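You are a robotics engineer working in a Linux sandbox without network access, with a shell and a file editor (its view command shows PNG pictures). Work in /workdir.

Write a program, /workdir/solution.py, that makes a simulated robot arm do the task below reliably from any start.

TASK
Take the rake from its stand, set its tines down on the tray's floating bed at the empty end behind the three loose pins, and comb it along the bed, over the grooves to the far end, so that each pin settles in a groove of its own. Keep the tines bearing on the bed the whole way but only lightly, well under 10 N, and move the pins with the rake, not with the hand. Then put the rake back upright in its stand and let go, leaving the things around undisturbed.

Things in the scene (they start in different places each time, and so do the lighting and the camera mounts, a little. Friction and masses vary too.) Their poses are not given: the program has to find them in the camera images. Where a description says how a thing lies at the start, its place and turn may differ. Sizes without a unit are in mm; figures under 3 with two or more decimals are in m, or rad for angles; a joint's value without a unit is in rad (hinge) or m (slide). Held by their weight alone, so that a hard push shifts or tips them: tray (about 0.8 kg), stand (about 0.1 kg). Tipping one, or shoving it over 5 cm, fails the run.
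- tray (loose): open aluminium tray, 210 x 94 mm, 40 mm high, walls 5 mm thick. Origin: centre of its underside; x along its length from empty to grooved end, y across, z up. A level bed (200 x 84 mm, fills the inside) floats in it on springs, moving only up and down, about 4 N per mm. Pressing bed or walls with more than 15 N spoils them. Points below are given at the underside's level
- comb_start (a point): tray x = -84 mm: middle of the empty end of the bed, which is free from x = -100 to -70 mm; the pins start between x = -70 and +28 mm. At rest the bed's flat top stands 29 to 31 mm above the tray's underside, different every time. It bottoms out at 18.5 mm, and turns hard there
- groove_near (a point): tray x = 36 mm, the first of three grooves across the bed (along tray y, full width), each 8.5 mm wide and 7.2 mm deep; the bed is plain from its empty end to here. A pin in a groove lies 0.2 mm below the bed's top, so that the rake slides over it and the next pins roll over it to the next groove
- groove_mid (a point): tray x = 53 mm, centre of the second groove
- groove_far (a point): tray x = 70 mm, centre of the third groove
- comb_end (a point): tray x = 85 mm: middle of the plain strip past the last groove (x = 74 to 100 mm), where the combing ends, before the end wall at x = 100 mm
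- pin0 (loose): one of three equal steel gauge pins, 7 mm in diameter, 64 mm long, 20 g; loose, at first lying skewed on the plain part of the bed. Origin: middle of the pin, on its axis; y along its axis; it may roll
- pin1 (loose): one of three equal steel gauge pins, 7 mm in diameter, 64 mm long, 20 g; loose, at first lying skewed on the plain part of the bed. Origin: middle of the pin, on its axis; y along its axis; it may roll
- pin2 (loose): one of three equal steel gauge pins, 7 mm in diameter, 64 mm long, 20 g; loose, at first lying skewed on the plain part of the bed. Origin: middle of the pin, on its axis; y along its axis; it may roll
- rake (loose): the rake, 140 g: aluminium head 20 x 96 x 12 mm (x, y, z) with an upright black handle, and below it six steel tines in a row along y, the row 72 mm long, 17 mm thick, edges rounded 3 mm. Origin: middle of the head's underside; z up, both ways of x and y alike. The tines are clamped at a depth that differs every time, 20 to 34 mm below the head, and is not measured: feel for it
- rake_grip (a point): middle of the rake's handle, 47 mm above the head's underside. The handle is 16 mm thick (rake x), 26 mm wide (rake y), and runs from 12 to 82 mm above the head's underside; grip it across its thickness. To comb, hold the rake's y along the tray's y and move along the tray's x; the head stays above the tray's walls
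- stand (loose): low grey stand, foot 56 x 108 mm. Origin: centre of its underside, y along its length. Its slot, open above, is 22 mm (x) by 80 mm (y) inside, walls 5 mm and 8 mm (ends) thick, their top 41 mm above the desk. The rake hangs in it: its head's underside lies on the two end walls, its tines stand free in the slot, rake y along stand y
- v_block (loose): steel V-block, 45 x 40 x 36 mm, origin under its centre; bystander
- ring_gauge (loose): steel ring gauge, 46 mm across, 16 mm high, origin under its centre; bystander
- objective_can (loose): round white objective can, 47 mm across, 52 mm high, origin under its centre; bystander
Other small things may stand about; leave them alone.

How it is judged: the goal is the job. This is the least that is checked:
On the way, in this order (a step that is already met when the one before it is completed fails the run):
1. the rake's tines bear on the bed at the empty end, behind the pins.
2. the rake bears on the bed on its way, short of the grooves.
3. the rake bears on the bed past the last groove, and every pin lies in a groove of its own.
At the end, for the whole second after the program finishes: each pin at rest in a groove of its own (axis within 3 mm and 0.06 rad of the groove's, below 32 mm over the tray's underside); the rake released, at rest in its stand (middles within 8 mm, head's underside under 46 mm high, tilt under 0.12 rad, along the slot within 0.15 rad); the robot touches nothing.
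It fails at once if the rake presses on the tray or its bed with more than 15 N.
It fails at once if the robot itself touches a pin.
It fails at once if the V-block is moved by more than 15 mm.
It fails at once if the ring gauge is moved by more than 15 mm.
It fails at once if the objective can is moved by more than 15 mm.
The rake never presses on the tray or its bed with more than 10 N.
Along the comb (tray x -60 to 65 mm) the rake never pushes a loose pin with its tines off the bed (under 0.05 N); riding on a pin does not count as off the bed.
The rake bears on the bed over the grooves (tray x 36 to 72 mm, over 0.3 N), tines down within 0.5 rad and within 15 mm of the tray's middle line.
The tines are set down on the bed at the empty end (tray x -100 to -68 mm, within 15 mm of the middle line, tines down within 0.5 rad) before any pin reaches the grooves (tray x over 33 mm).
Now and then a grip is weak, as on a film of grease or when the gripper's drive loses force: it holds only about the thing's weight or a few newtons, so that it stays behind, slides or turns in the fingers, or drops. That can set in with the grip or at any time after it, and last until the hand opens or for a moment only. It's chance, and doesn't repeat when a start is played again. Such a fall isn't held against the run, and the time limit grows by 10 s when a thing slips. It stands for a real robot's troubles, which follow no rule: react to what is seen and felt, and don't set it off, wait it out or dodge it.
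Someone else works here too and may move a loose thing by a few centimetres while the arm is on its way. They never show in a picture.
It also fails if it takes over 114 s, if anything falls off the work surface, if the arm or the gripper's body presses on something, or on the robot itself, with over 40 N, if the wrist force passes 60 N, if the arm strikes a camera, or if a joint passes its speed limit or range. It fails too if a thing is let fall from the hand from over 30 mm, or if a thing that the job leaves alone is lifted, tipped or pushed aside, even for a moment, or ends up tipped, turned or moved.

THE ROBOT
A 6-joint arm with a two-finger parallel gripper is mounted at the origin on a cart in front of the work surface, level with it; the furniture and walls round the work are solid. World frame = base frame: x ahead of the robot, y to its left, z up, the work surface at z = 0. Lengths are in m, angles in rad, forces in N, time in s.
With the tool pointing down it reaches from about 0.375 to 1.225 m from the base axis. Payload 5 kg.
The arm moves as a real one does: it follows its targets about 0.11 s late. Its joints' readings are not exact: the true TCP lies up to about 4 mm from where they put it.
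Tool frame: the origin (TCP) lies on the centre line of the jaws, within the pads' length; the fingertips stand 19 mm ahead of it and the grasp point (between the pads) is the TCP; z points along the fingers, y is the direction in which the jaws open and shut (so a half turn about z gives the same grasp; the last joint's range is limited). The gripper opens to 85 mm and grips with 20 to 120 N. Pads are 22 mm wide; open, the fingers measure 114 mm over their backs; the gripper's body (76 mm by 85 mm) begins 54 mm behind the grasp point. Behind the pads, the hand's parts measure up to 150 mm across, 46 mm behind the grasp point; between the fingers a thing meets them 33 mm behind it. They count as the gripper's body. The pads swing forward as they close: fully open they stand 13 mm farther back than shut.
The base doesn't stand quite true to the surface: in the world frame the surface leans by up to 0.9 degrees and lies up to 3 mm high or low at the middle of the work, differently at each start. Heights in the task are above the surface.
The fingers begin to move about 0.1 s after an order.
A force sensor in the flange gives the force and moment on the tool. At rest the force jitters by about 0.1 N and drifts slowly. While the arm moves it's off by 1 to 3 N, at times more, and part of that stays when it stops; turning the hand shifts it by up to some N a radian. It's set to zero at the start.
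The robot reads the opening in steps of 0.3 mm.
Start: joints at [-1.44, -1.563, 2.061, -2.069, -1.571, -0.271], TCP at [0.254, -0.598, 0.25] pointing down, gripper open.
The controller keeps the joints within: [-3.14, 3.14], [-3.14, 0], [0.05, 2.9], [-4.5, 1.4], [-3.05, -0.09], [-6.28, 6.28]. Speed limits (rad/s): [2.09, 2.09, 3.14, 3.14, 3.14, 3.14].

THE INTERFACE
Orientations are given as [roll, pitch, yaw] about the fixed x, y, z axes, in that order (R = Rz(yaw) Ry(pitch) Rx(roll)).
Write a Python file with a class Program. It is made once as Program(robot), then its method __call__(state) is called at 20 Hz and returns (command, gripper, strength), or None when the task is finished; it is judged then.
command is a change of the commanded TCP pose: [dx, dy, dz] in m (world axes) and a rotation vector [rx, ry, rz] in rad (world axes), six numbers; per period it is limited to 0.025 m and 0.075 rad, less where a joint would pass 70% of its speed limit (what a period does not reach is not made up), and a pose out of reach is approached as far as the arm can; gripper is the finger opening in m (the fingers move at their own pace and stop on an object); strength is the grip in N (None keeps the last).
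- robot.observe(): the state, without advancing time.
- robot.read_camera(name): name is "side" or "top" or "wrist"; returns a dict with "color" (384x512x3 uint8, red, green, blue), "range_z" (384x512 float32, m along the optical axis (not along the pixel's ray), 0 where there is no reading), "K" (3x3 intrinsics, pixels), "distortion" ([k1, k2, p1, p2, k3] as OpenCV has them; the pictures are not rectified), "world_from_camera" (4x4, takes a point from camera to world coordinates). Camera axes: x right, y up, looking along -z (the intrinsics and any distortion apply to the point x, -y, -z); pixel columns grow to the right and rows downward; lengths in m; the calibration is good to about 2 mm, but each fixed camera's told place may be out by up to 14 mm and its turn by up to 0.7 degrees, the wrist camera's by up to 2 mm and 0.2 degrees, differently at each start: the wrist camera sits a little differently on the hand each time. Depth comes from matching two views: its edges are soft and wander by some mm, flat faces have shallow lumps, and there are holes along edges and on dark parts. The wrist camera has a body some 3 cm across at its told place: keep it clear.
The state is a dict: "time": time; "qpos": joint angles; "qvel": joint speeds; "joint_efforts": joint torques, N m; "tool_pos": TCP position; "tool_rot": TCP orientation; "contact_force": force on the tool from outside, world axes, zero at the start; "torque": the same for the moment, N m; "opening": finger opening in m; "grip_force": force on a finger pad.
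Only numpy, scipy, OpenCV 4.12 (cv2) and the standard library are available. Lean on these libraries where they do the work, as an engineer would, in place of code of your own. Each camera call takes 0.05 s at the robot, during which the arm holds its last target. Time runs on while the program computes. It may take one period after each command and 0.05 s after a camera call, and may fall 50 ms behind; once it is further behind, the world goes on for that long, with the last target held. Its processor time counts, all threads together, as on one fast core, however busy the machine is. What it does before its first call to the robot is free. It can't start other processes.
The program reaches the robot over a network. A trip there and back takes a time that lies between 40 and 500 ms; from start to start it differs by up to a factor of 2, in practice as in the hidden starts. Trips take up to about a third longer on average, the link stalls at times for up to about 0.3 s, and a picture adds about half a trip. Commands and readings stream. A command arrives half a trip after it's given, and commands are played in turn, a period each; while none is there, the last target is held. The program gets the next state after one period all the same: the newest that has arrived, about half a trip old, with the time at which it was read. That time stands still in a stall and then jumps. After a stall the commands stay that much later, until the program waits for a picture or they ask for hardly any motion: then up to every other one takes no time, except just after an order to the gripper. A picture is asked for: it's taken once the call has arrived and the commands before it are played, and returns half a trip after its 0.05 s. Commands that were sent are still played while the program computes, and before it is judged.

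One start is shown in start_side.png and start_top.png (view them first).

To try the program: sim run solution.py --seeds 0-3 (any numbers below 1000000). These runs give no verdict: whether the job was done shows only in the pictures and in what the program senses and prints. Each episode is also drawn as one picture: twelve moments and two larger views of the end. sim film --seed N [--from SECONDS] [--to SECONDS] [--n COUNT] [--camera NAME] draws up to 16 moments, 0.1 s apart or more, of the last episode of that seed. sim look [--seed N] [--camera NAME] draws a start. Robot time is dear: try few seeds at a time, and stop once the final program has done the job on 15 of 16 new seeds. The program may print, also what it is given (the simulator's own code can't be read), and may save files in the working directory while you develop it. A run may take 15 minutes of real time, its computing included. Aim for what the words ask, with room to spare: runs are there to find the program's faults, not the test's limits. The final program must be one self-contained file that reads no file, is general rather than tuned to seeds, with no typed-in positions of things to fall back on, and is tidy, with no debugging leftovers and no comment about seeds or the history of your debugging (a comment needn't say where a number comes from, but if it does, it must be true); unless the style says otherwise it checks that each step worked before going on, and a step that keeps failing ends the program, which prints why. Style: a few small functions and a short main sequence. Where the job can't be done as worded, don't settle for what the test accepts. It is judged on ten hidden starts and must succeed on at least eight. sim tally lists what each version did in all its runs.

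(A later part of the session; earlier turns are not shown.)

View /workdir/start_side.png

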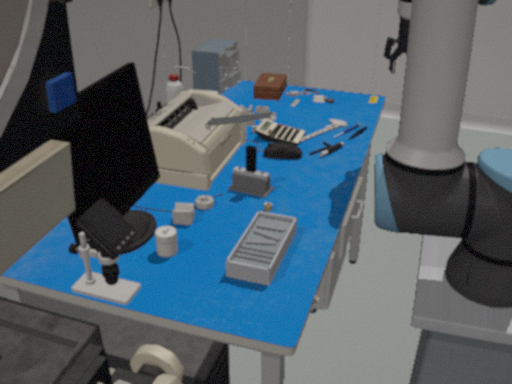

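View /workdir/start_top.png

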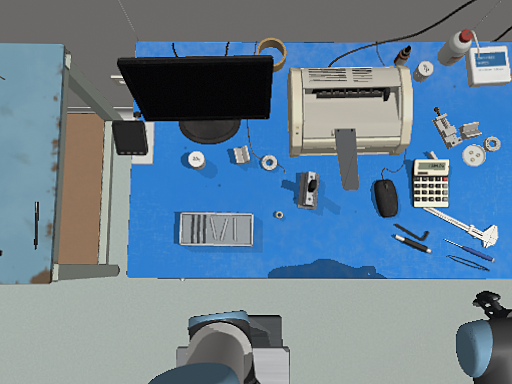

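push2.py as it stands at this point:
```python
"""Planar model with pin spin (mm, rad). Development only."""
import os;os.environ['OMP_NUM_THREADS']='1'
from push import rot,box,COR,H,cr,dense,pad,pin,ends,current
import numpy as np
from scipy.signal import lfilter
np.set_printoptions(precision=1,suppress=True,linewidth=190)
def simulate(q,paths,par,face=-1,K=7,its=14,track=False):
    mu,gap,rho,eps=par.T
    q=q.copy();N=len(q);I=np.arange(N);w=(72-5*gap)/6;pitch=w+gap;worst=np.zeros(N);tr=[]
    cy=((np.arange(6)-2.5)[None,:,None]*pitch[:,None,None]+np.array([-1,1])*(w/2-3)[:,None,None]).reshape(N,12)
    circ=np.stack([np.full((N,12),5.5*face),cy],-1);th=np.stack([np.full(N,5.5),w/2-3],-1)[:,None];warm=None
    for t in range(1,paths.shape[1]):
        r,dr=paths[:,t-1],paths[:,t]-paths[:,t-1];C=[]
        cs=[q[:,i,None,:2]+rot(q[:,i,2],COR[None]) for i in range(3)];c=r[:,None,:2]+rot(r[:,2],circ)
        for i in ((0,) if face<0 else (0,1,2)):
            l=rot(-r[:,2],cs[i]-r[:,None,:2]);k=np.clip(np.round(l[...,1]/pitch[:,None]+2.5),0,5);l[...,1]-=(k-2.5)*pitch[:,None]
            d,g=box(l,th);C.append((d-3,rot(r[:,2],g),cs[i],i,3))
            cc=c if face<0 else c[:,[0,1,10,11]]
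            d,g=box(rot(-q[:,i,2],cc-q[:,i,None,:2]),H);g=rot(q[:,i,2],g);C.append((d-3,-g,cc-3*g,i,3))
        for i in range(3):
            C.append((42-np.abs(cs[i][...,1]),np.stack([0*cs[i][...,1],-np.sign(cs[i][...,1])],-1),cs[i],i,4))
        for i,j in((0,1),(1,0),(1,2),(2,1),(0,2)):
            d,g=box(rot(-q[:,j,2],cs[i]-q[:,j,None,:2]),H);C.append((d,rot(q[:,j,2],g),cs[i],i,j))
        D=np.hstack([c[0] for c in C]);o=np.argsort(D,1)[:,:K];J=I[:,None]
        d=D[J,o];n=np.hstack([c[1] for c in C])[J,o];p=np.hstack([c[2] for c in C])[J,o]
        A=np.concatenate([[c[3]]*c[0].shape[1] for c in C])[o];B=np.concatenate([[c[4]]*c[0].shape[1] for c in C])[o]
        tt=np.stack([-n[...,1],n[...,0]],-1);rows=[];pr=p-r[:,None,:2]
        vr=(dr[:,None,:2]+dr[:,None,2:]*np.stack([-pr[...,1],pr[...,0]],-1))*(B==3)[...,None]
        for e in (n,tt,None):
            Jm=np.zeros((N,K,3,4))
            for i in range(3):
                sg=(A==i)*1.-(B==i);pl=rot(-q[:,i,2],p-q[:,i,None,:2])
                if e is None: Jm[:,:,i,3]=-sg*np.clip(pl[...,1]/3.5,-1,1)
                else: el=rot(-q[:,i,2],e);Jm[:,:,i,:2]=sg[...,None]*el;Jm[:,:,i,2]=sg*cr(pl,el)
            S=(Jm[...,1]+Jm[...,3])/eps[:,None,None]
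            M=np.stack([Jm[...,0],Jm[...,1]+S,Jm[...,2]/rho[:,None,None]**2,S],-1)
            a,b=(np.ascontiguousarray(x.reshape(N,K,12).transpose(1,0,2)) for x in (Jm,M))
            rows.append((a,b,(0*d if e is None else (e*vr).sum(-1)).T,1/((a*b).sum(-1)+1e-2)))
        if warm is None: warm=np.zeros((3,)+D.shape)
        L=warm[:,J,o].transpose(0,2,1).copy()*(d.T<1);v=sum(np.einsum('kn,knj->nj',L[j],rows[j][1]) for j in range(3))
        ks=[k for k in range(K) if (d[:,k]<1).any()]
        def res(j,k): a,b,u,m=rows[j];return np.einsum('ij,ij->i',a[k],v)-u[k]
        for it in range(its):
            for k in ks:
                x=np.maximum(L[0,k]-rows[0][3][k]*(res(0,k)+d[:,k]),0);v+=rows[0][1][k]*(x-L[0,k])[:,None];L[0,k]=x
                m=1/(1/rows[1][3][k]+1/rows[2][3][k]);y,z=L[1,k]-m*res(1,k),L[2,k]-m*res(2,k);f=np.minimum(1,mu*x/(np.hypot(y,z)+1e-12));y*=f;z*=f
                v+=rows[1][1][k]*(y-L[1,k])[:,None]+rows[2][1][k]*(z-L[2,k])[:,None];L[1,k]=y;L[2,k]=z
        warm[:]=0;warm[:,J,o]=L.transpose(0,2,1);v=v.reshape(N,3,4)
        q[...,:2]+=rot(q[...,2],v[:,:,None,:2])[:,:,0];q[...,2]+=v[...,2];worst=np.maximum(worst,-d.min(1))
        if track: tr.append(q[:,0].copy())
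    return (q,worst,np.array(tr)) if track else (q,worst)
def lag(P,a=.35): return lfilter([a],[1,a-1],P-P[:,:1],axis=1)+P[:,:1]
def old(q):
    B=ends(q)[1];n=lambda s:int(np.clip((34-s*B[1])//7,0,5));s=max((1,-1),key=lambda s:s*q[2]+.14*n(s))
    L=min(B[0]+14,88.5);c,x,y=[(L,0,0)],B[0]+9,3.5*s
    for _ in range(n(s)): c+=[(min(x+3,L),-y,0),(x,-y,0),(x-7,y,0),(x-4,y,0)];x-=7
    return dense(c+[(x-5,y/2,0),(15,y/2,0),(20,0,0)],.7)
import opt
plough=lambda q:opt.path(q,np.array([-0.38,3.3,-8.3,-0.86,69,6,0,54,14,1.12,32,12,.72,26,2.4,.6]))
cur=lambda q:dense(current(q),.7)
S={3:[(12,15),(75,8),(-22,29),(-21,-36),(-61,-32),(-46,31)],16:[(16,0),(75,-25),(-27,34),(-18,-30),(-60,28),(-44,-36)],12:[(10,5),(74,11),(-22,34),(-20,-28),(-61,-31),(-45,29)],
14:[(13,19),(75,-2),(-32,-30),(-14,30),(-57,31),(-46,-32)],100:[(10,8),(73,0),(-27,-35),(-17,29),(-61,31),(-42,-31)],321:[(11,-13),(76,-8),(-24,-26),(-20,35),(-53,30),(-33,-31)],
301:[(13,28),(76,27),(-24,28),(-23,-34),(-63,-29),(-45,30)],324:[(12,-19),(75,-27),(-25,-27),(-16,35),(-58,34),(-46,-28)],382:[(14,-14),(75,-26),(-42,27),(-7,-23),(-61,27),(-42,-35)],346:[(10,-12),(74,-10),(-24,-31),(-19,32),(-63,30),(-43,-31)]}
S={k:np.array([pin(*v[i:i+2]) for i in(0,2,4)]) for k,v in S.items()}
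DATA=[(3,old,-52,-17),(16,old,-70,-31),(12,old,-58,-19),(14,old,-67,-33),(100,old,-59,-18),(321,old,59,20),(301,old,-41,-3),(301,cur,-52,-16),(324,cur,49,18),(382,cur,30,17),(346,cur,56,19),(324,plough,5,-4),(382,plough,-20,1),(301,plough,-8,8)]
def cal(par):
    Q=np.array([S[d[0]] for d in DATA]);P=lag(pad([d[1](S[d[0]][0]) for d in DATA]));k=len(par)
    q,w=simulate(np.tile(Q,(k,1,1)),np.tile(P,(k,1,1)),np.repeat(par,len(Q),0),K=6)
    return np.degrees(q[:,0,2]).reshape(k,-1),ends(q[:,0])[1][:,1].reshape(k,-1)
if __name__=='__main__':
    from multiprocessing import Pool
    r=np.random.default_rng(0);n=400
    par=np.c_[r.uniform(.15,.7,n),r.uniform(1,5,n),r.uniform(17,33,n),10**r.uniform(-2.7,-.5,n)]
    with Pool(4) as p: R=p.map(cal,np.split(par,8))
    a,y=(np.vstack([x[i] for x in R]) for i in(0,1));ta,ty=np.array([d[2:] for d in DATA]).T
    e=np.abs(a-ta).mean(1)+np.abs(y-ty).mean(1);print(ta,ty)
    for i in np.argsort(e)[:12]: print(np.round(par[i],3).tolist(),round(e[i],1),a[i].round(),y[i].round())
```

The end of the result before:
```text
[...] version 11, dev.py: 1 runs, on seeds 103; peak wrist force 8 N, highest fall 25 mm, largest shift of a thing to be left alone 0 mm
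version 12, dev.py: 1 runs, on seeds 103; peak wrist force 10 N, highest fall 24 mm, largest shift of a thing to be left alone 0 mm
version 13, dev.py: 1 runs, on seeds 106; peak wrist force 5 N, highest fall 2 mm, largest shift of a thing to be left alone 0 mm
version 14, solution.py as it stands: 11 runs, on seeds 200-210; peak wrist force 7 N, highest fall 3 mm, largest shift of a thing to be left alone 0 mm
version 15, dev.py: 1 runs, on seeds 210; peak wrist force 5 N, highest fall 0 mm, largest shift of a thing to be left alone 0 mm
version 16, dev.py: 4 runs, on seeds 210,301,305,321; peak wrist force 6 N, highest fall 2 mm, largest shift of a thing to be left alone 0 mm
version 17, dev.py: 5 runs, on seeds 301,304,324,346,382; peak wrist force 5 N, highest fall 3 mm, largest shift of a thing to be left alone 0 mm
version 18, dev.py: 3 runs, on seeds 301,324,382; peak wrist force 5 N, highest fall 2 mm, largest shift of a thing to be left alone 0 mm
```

```bash
cd /workdir; sed -n 320,440p solution_dbg.py; grep -n -A12 -E "^def (dense|pad|current|pin|ends)" push.py
```

```bash
cd /workdir; python - <<'E'
s=open('push2.py').read()
s=s.replace("        if track: tr","""        if face>0:
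            for gi,gx in enumerate((36,53,70)):
                for i in range(3):
                    hit=(np.abs(q[:,i,0]-gx)+32*np.abs(np.cos(q[:,i,2]))<2.0)&(q[...,0].round()!=1000+200*gi).all(1)
                    q[hit,i]=1000+200*gi,0,np.pi/2
        if track: tr""")
open('push2.py','w').write(s)
E
cat > fw.py <<'E'
from push2 import *
PAR=np.array([[0.62,3.0,18.3,0.014],[0.66,2.8,22.7,0.021],[0.67,4.7,21.3,0.036],[0.55,4.8,21.7,0.027],[0.6,4.8,19.9,0.032]])
if __name__=='__main__':
    D=DATA[:11];Q=np.array([S[d[0]] for d in D]);P=lag(pad([d[1](S[d[0]][0]) for d in D]));k=len(PAR);par=np.repeat(PAR,len(Q),0)
    q,w=simulate(np.tile(Q,(k,1,1)),np.tile(P,(k,1,1)),par,K=6)
    print([d[2] for d in D]);print(np.degrees(q[:,0,2]).reshape(k,-1))
    F=np.tile(dense([(-86,0,0),(70,0,0)],.7),(len(q),1,1))
    q,w=simulate(q,F,par,face=1,K=9)
    print((q[...,0]>900).sum(1).reshape(k,-1));print(w.reshape(k,-1))
E
time python fw.py
```

```text
            if norm(self.state["tool_pos"] - self.target[:3, 3]) < 0.6 * MM and norm(self.state["qvel"]) < 0.01:
                return
        raise Trouble("the arm does not reach its target")

    def fingers(self, opening):
        """Open the fingers, or shut them with opening 0, and wait until they stand still."""
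        self.opening, self.holding, self.weak, readings = opening, False, False, []
        for _ in range(30):
            yield from self.step(self.target)
            readings.append(self.state["opening"])
            there = abs(readings[-1] - opening) < 2 * MM or (opening == 0 and self.pads_firm())
            if there and len(readings) > 4 and np.ptp(readings[-3:]) < 0.5 * MM:
                break
        self.holding = opening == 0

    def look(self):
        yield from self.settle()
        return View(self.robot.read_camera("wrist"), 12 * MM)

    def feel_down(self, depth, lead):
        """Go down until something pushes back; gives the force read before that, or None if nothing did.

        The target is never more than `lead` below the last reading, which bounds the force however late it is.
        """
        yield from self.settle()
        yield from self.wait(0.3)
        first, floor = len(self.forces) - 6, self.target[2, 3] - depth
        for _ in range(400):
            since = self.forces[first:][-50:]
            zero = np.median(since[:max(6, len(since) - 8)], axis=0)
            if self.force(2)[2] - zero[2] > 1.6:
                yield from self.wait(0.3)
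                if self.force(3)[2] - zero[2] > 1.3:  # it lasts at rest, so it is not the sensor's noise
                    return zero
            if self.height() < floor + 0.2 * MM:
                break
            z = max(self.target[2, 3] - 0.2 * MM, self.height() - lead, floor)
            yield from self.step(pose(z=z - self.target[2, 3]) @ self.target)
        return None


# ---------------------------------------------------------------- the rake in the hand

def check_grip(arm, scene):
    """Look, and note how the rake now sits in the hand. Gives the view."""
    for _ in range(2):
        view = yield from arm.look()
        grip = measure_grip(view, arm.target, scene.lean) if arm.state["opening"] > 10 * MM else None
        print('DBG t', arm.state['time'], round(arm.state['opening'], 4), round(arm.state['grip_force'], 1))
        if grip is not None:
            scene.grip = grip
            return view
    raise Dropped("the rake has fallen from the hand")


def held_rake(arm, scene):
    return arm.target @ inv(scene.grip)


def slipped(arm, scene):
    shift = grip_pose(scene.lean) @ inv(scene.grip)
    return abs(shift[2, 3]) > 2.5 * MM or abs(shift[2, 1]) > 0.035 or arm.weak


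def regrip(arm, scene):
    """Grip the rake afresh where it rests between the fingers. Gives the force to be read with it hanging free."""
    print("the grip slipped or weakened; gripping again")
    yield from check_grip(arm, scene)
    for _ in range(TRIES):
        hand = held_rake(arm, scene) @ grip_pose(scene.lean)
        yield from arm.fingers(28 * MM)
        yield from arm.move(hand, 0.04)
        yield from arm.settle()
        yield from arm.wait(0.25)
        zero = arm.force(5) - [0, 0, RAKE_WEIGHT]
        yield from arm.fingers(0)
        yield from check_grip(arm, scene)
        if not arm.weak:
            return zero
    raise Trouble("the fingers keep failing to grip the rake")


def hover(arm, scene, name, shape, rake_at, speed):
    """Hold the rake at rake_at(), looking again at the named thing until in line with it or the rake has slid down."""
    for _ in range(TRIES):
        yield from arm.move(rake_at() @ scene.grip, speed)
        view = yield from check_grip(arm, scene)
        found = locate(view, shape, getattr(scene, name))
        if found is not None:
            setattr(scene, name, found)
            error = inv(rake_at()) @ held_rake(arm, scene)
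            in_line = norm(error[:2, 3]) < 4 * MM and abs(error[1, 0]) < 0.04
            if in_line or error[2, 3] < -4 * MM:
                return
    raise Trouble(f"the {name} is not found under the rake")


def carry(arm, goal):
    """Go between stand and tray along the side nearer the robot, clear of what stands behind them."""
    near, far = sorted([arm.target[:3, 3], goal[:3, 3]], key=lambda p: p[0])
    yield from arm.move(goal, 0.16, corner=[near[0], far[1], max(near[2], far[2])])


# ---------------------------------------------------------------- at the stand

def in_slot(scene, rise):
    """The rake's pose with its tines raised this far in the slot; it tips toward the robot as it rises, if need be."""
    roll = scene.tipping * rise
    tips = pose(y=5 * MM * roll, z=SEAT - scene.tines + rise + TINE_ROW / 2 * np.sin(roll), roll=roll)
    return scene.stand @ tips @ pose(z=scene.tines)


def plan_clearance(scene, leans):
    """Choose the least of these leans, and tipping if needed, that keeps hand and rake clear of anything overhead."""
    def room(choice):
        scene.lean, scene.tipping = choice
        rakes = [in_slot(scene, rise) for rise in np.linspace(0, 40 * MM, 6)]
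        return min(distance(shape, apply(inv(rake @ offset), scene.overhead)).min(initial=10 * MM)
                   for rake in rakes for shape, offset in ((RAKE, np.eye(4)), (HAND, grip_pose(scene.lean))))

    choices = [(lean, 0) for lean in leans if lean < 0.5] + [(lean, TIPPING) for lean in leans]
45:def dense(cs,step=.6):
46-    cs=np.array(cs,float);return np.vstack([np.linspace(a,b,int((np.linalg.norm((b-a)[:2])+30*abs(b-a)[2])/step)+2)[1:] for a,b in zip(cs,cs[1:])])
47:def pad(P):
48-    T=max(map(len,P));return np.array([np.vstack([p,np.repeat(p[-1:],T-len(p),0)]) for p in P])
49:def pin(a,b):
50-    a,b=np.array(a,float),np.array(b,float);return np.r_[(a+b)/2,np.arctan2(*(b-a)[::-1])]
51:def ends(q): 
52-    u=32*np.stack([np.cos(q[...,2]),np.sin(q[...,2])],-1);return q[...,:2]-u,q[...,:2]+u
53:def current(q):
54-    B=ends(q)[1];n=lambda s:int(max((33-s*B[1])//6,0));s=max((1,-1),key=lambda s:min(s*q[2]+.13*n(s),.55)-.01*n(s))
55-    L=min(B[0]+15,88.5);c,x,y=[(L,0,0)],B[0]+10,3.5*s
56-    for _ in range(n(s)): c+=[(min(x+3,L),-y,0),(x,-y,0),(x-6,y,0),(x-3,y,0)];x-=6
57-    e=min(15,x-5);return c+[(e,y/2,0),(e+5,0,0)]
58-if __name__=='__main__':
59-    cases=np.array([[pin((13,28),(76,27)),pin((-24,24),(-23,-31)),pin((-63,-29),(-45,24))],[pin((12,-19),(74,-27)),pin((-25,-27),(-16,35)),pin((-58,34),(-46,-26))],
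60-      [pin((14,-14),(75,-26)),pin((-42,27),(-7,-23)),pin((-61,27),(-42,-35))],[pin((10,-12),(74,-10)),pin((-24,-31),(-19,32)),pin((-63,30),(-43,-31))]])
61-    print('measured: -52 B(6,-16) | 49 B(6,18) | 30 B(7,17) | 56 B(5,19)')
62-    from scipy.signal import lfilter
63-    P=pad([dense(current(c[0]),.7) for c in cases]);P=lfilter([.35],[1,-.65],P-P[:,:1],axis=1)+P[:,:1]
64-    for gap in(0,2,4):
65-      for mu in(.2,.4):
```

```text
[-52, -70, -58, -67, -59, 59, -41, -52, 49, 30, 56]
[[-59.8 -79.1 -47.3 -54.1 -48.2  60.4 -33.4 -51.2  47.1  30.2  53.9]
 [-56.8 -68.5 -39.7 -51.3 -46.2  53.  -34.3 -48.4  38.5  27.5  50.2]
 [-63.5 -79.7 -48.8 -52.2 -49.9  58.6 -42.5 -52.6  44.8  31.1  54.7]
 [-53.8 -75.  -45.2 -46.4 -44.2  45.1 -36.1 -47.9  40.3  21.6  48.1]
 [-64.2 -81.2 -50.8 -51.4 -50.   48.3 -42.8 -52.3  44.8  30.7  53.7]]
[[0 0 3 3 0 3 2 2 0 1 3]
 [3 0 3 3 2 0 2 2 2 2 1]
 [0 1 3 2 2 2 1 2 1 1 2]
 [0 1 3 2 2 1 1 1 0 0 2]
 [0 0 0 2 2 2 1 1 1 1 2]]
[[5.7 1.5 3.1 3.3 2.  3.2 3.  2.9 2.2 6.5 3.5]
 [3.4 0.7 2.1 2.8 2.6 0.8 2.7 3.  2.4 4.7 2.4]
 [0.8 0.1 3.  1.8 2.4 3.2 1.5 1.7 1.6 3.2 1.4]
 [1.3 0.1 2.8 2.2 3.  2.3 1.2 1.2 0.7 3.9 2.4]
 [1.  0.3 3.4 2.3 1.8 3.4 1.2 0.9 0.8 3.7 1.8]]

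real	0m3.923s
user	0m3.763s
sys	0m0.088s
```

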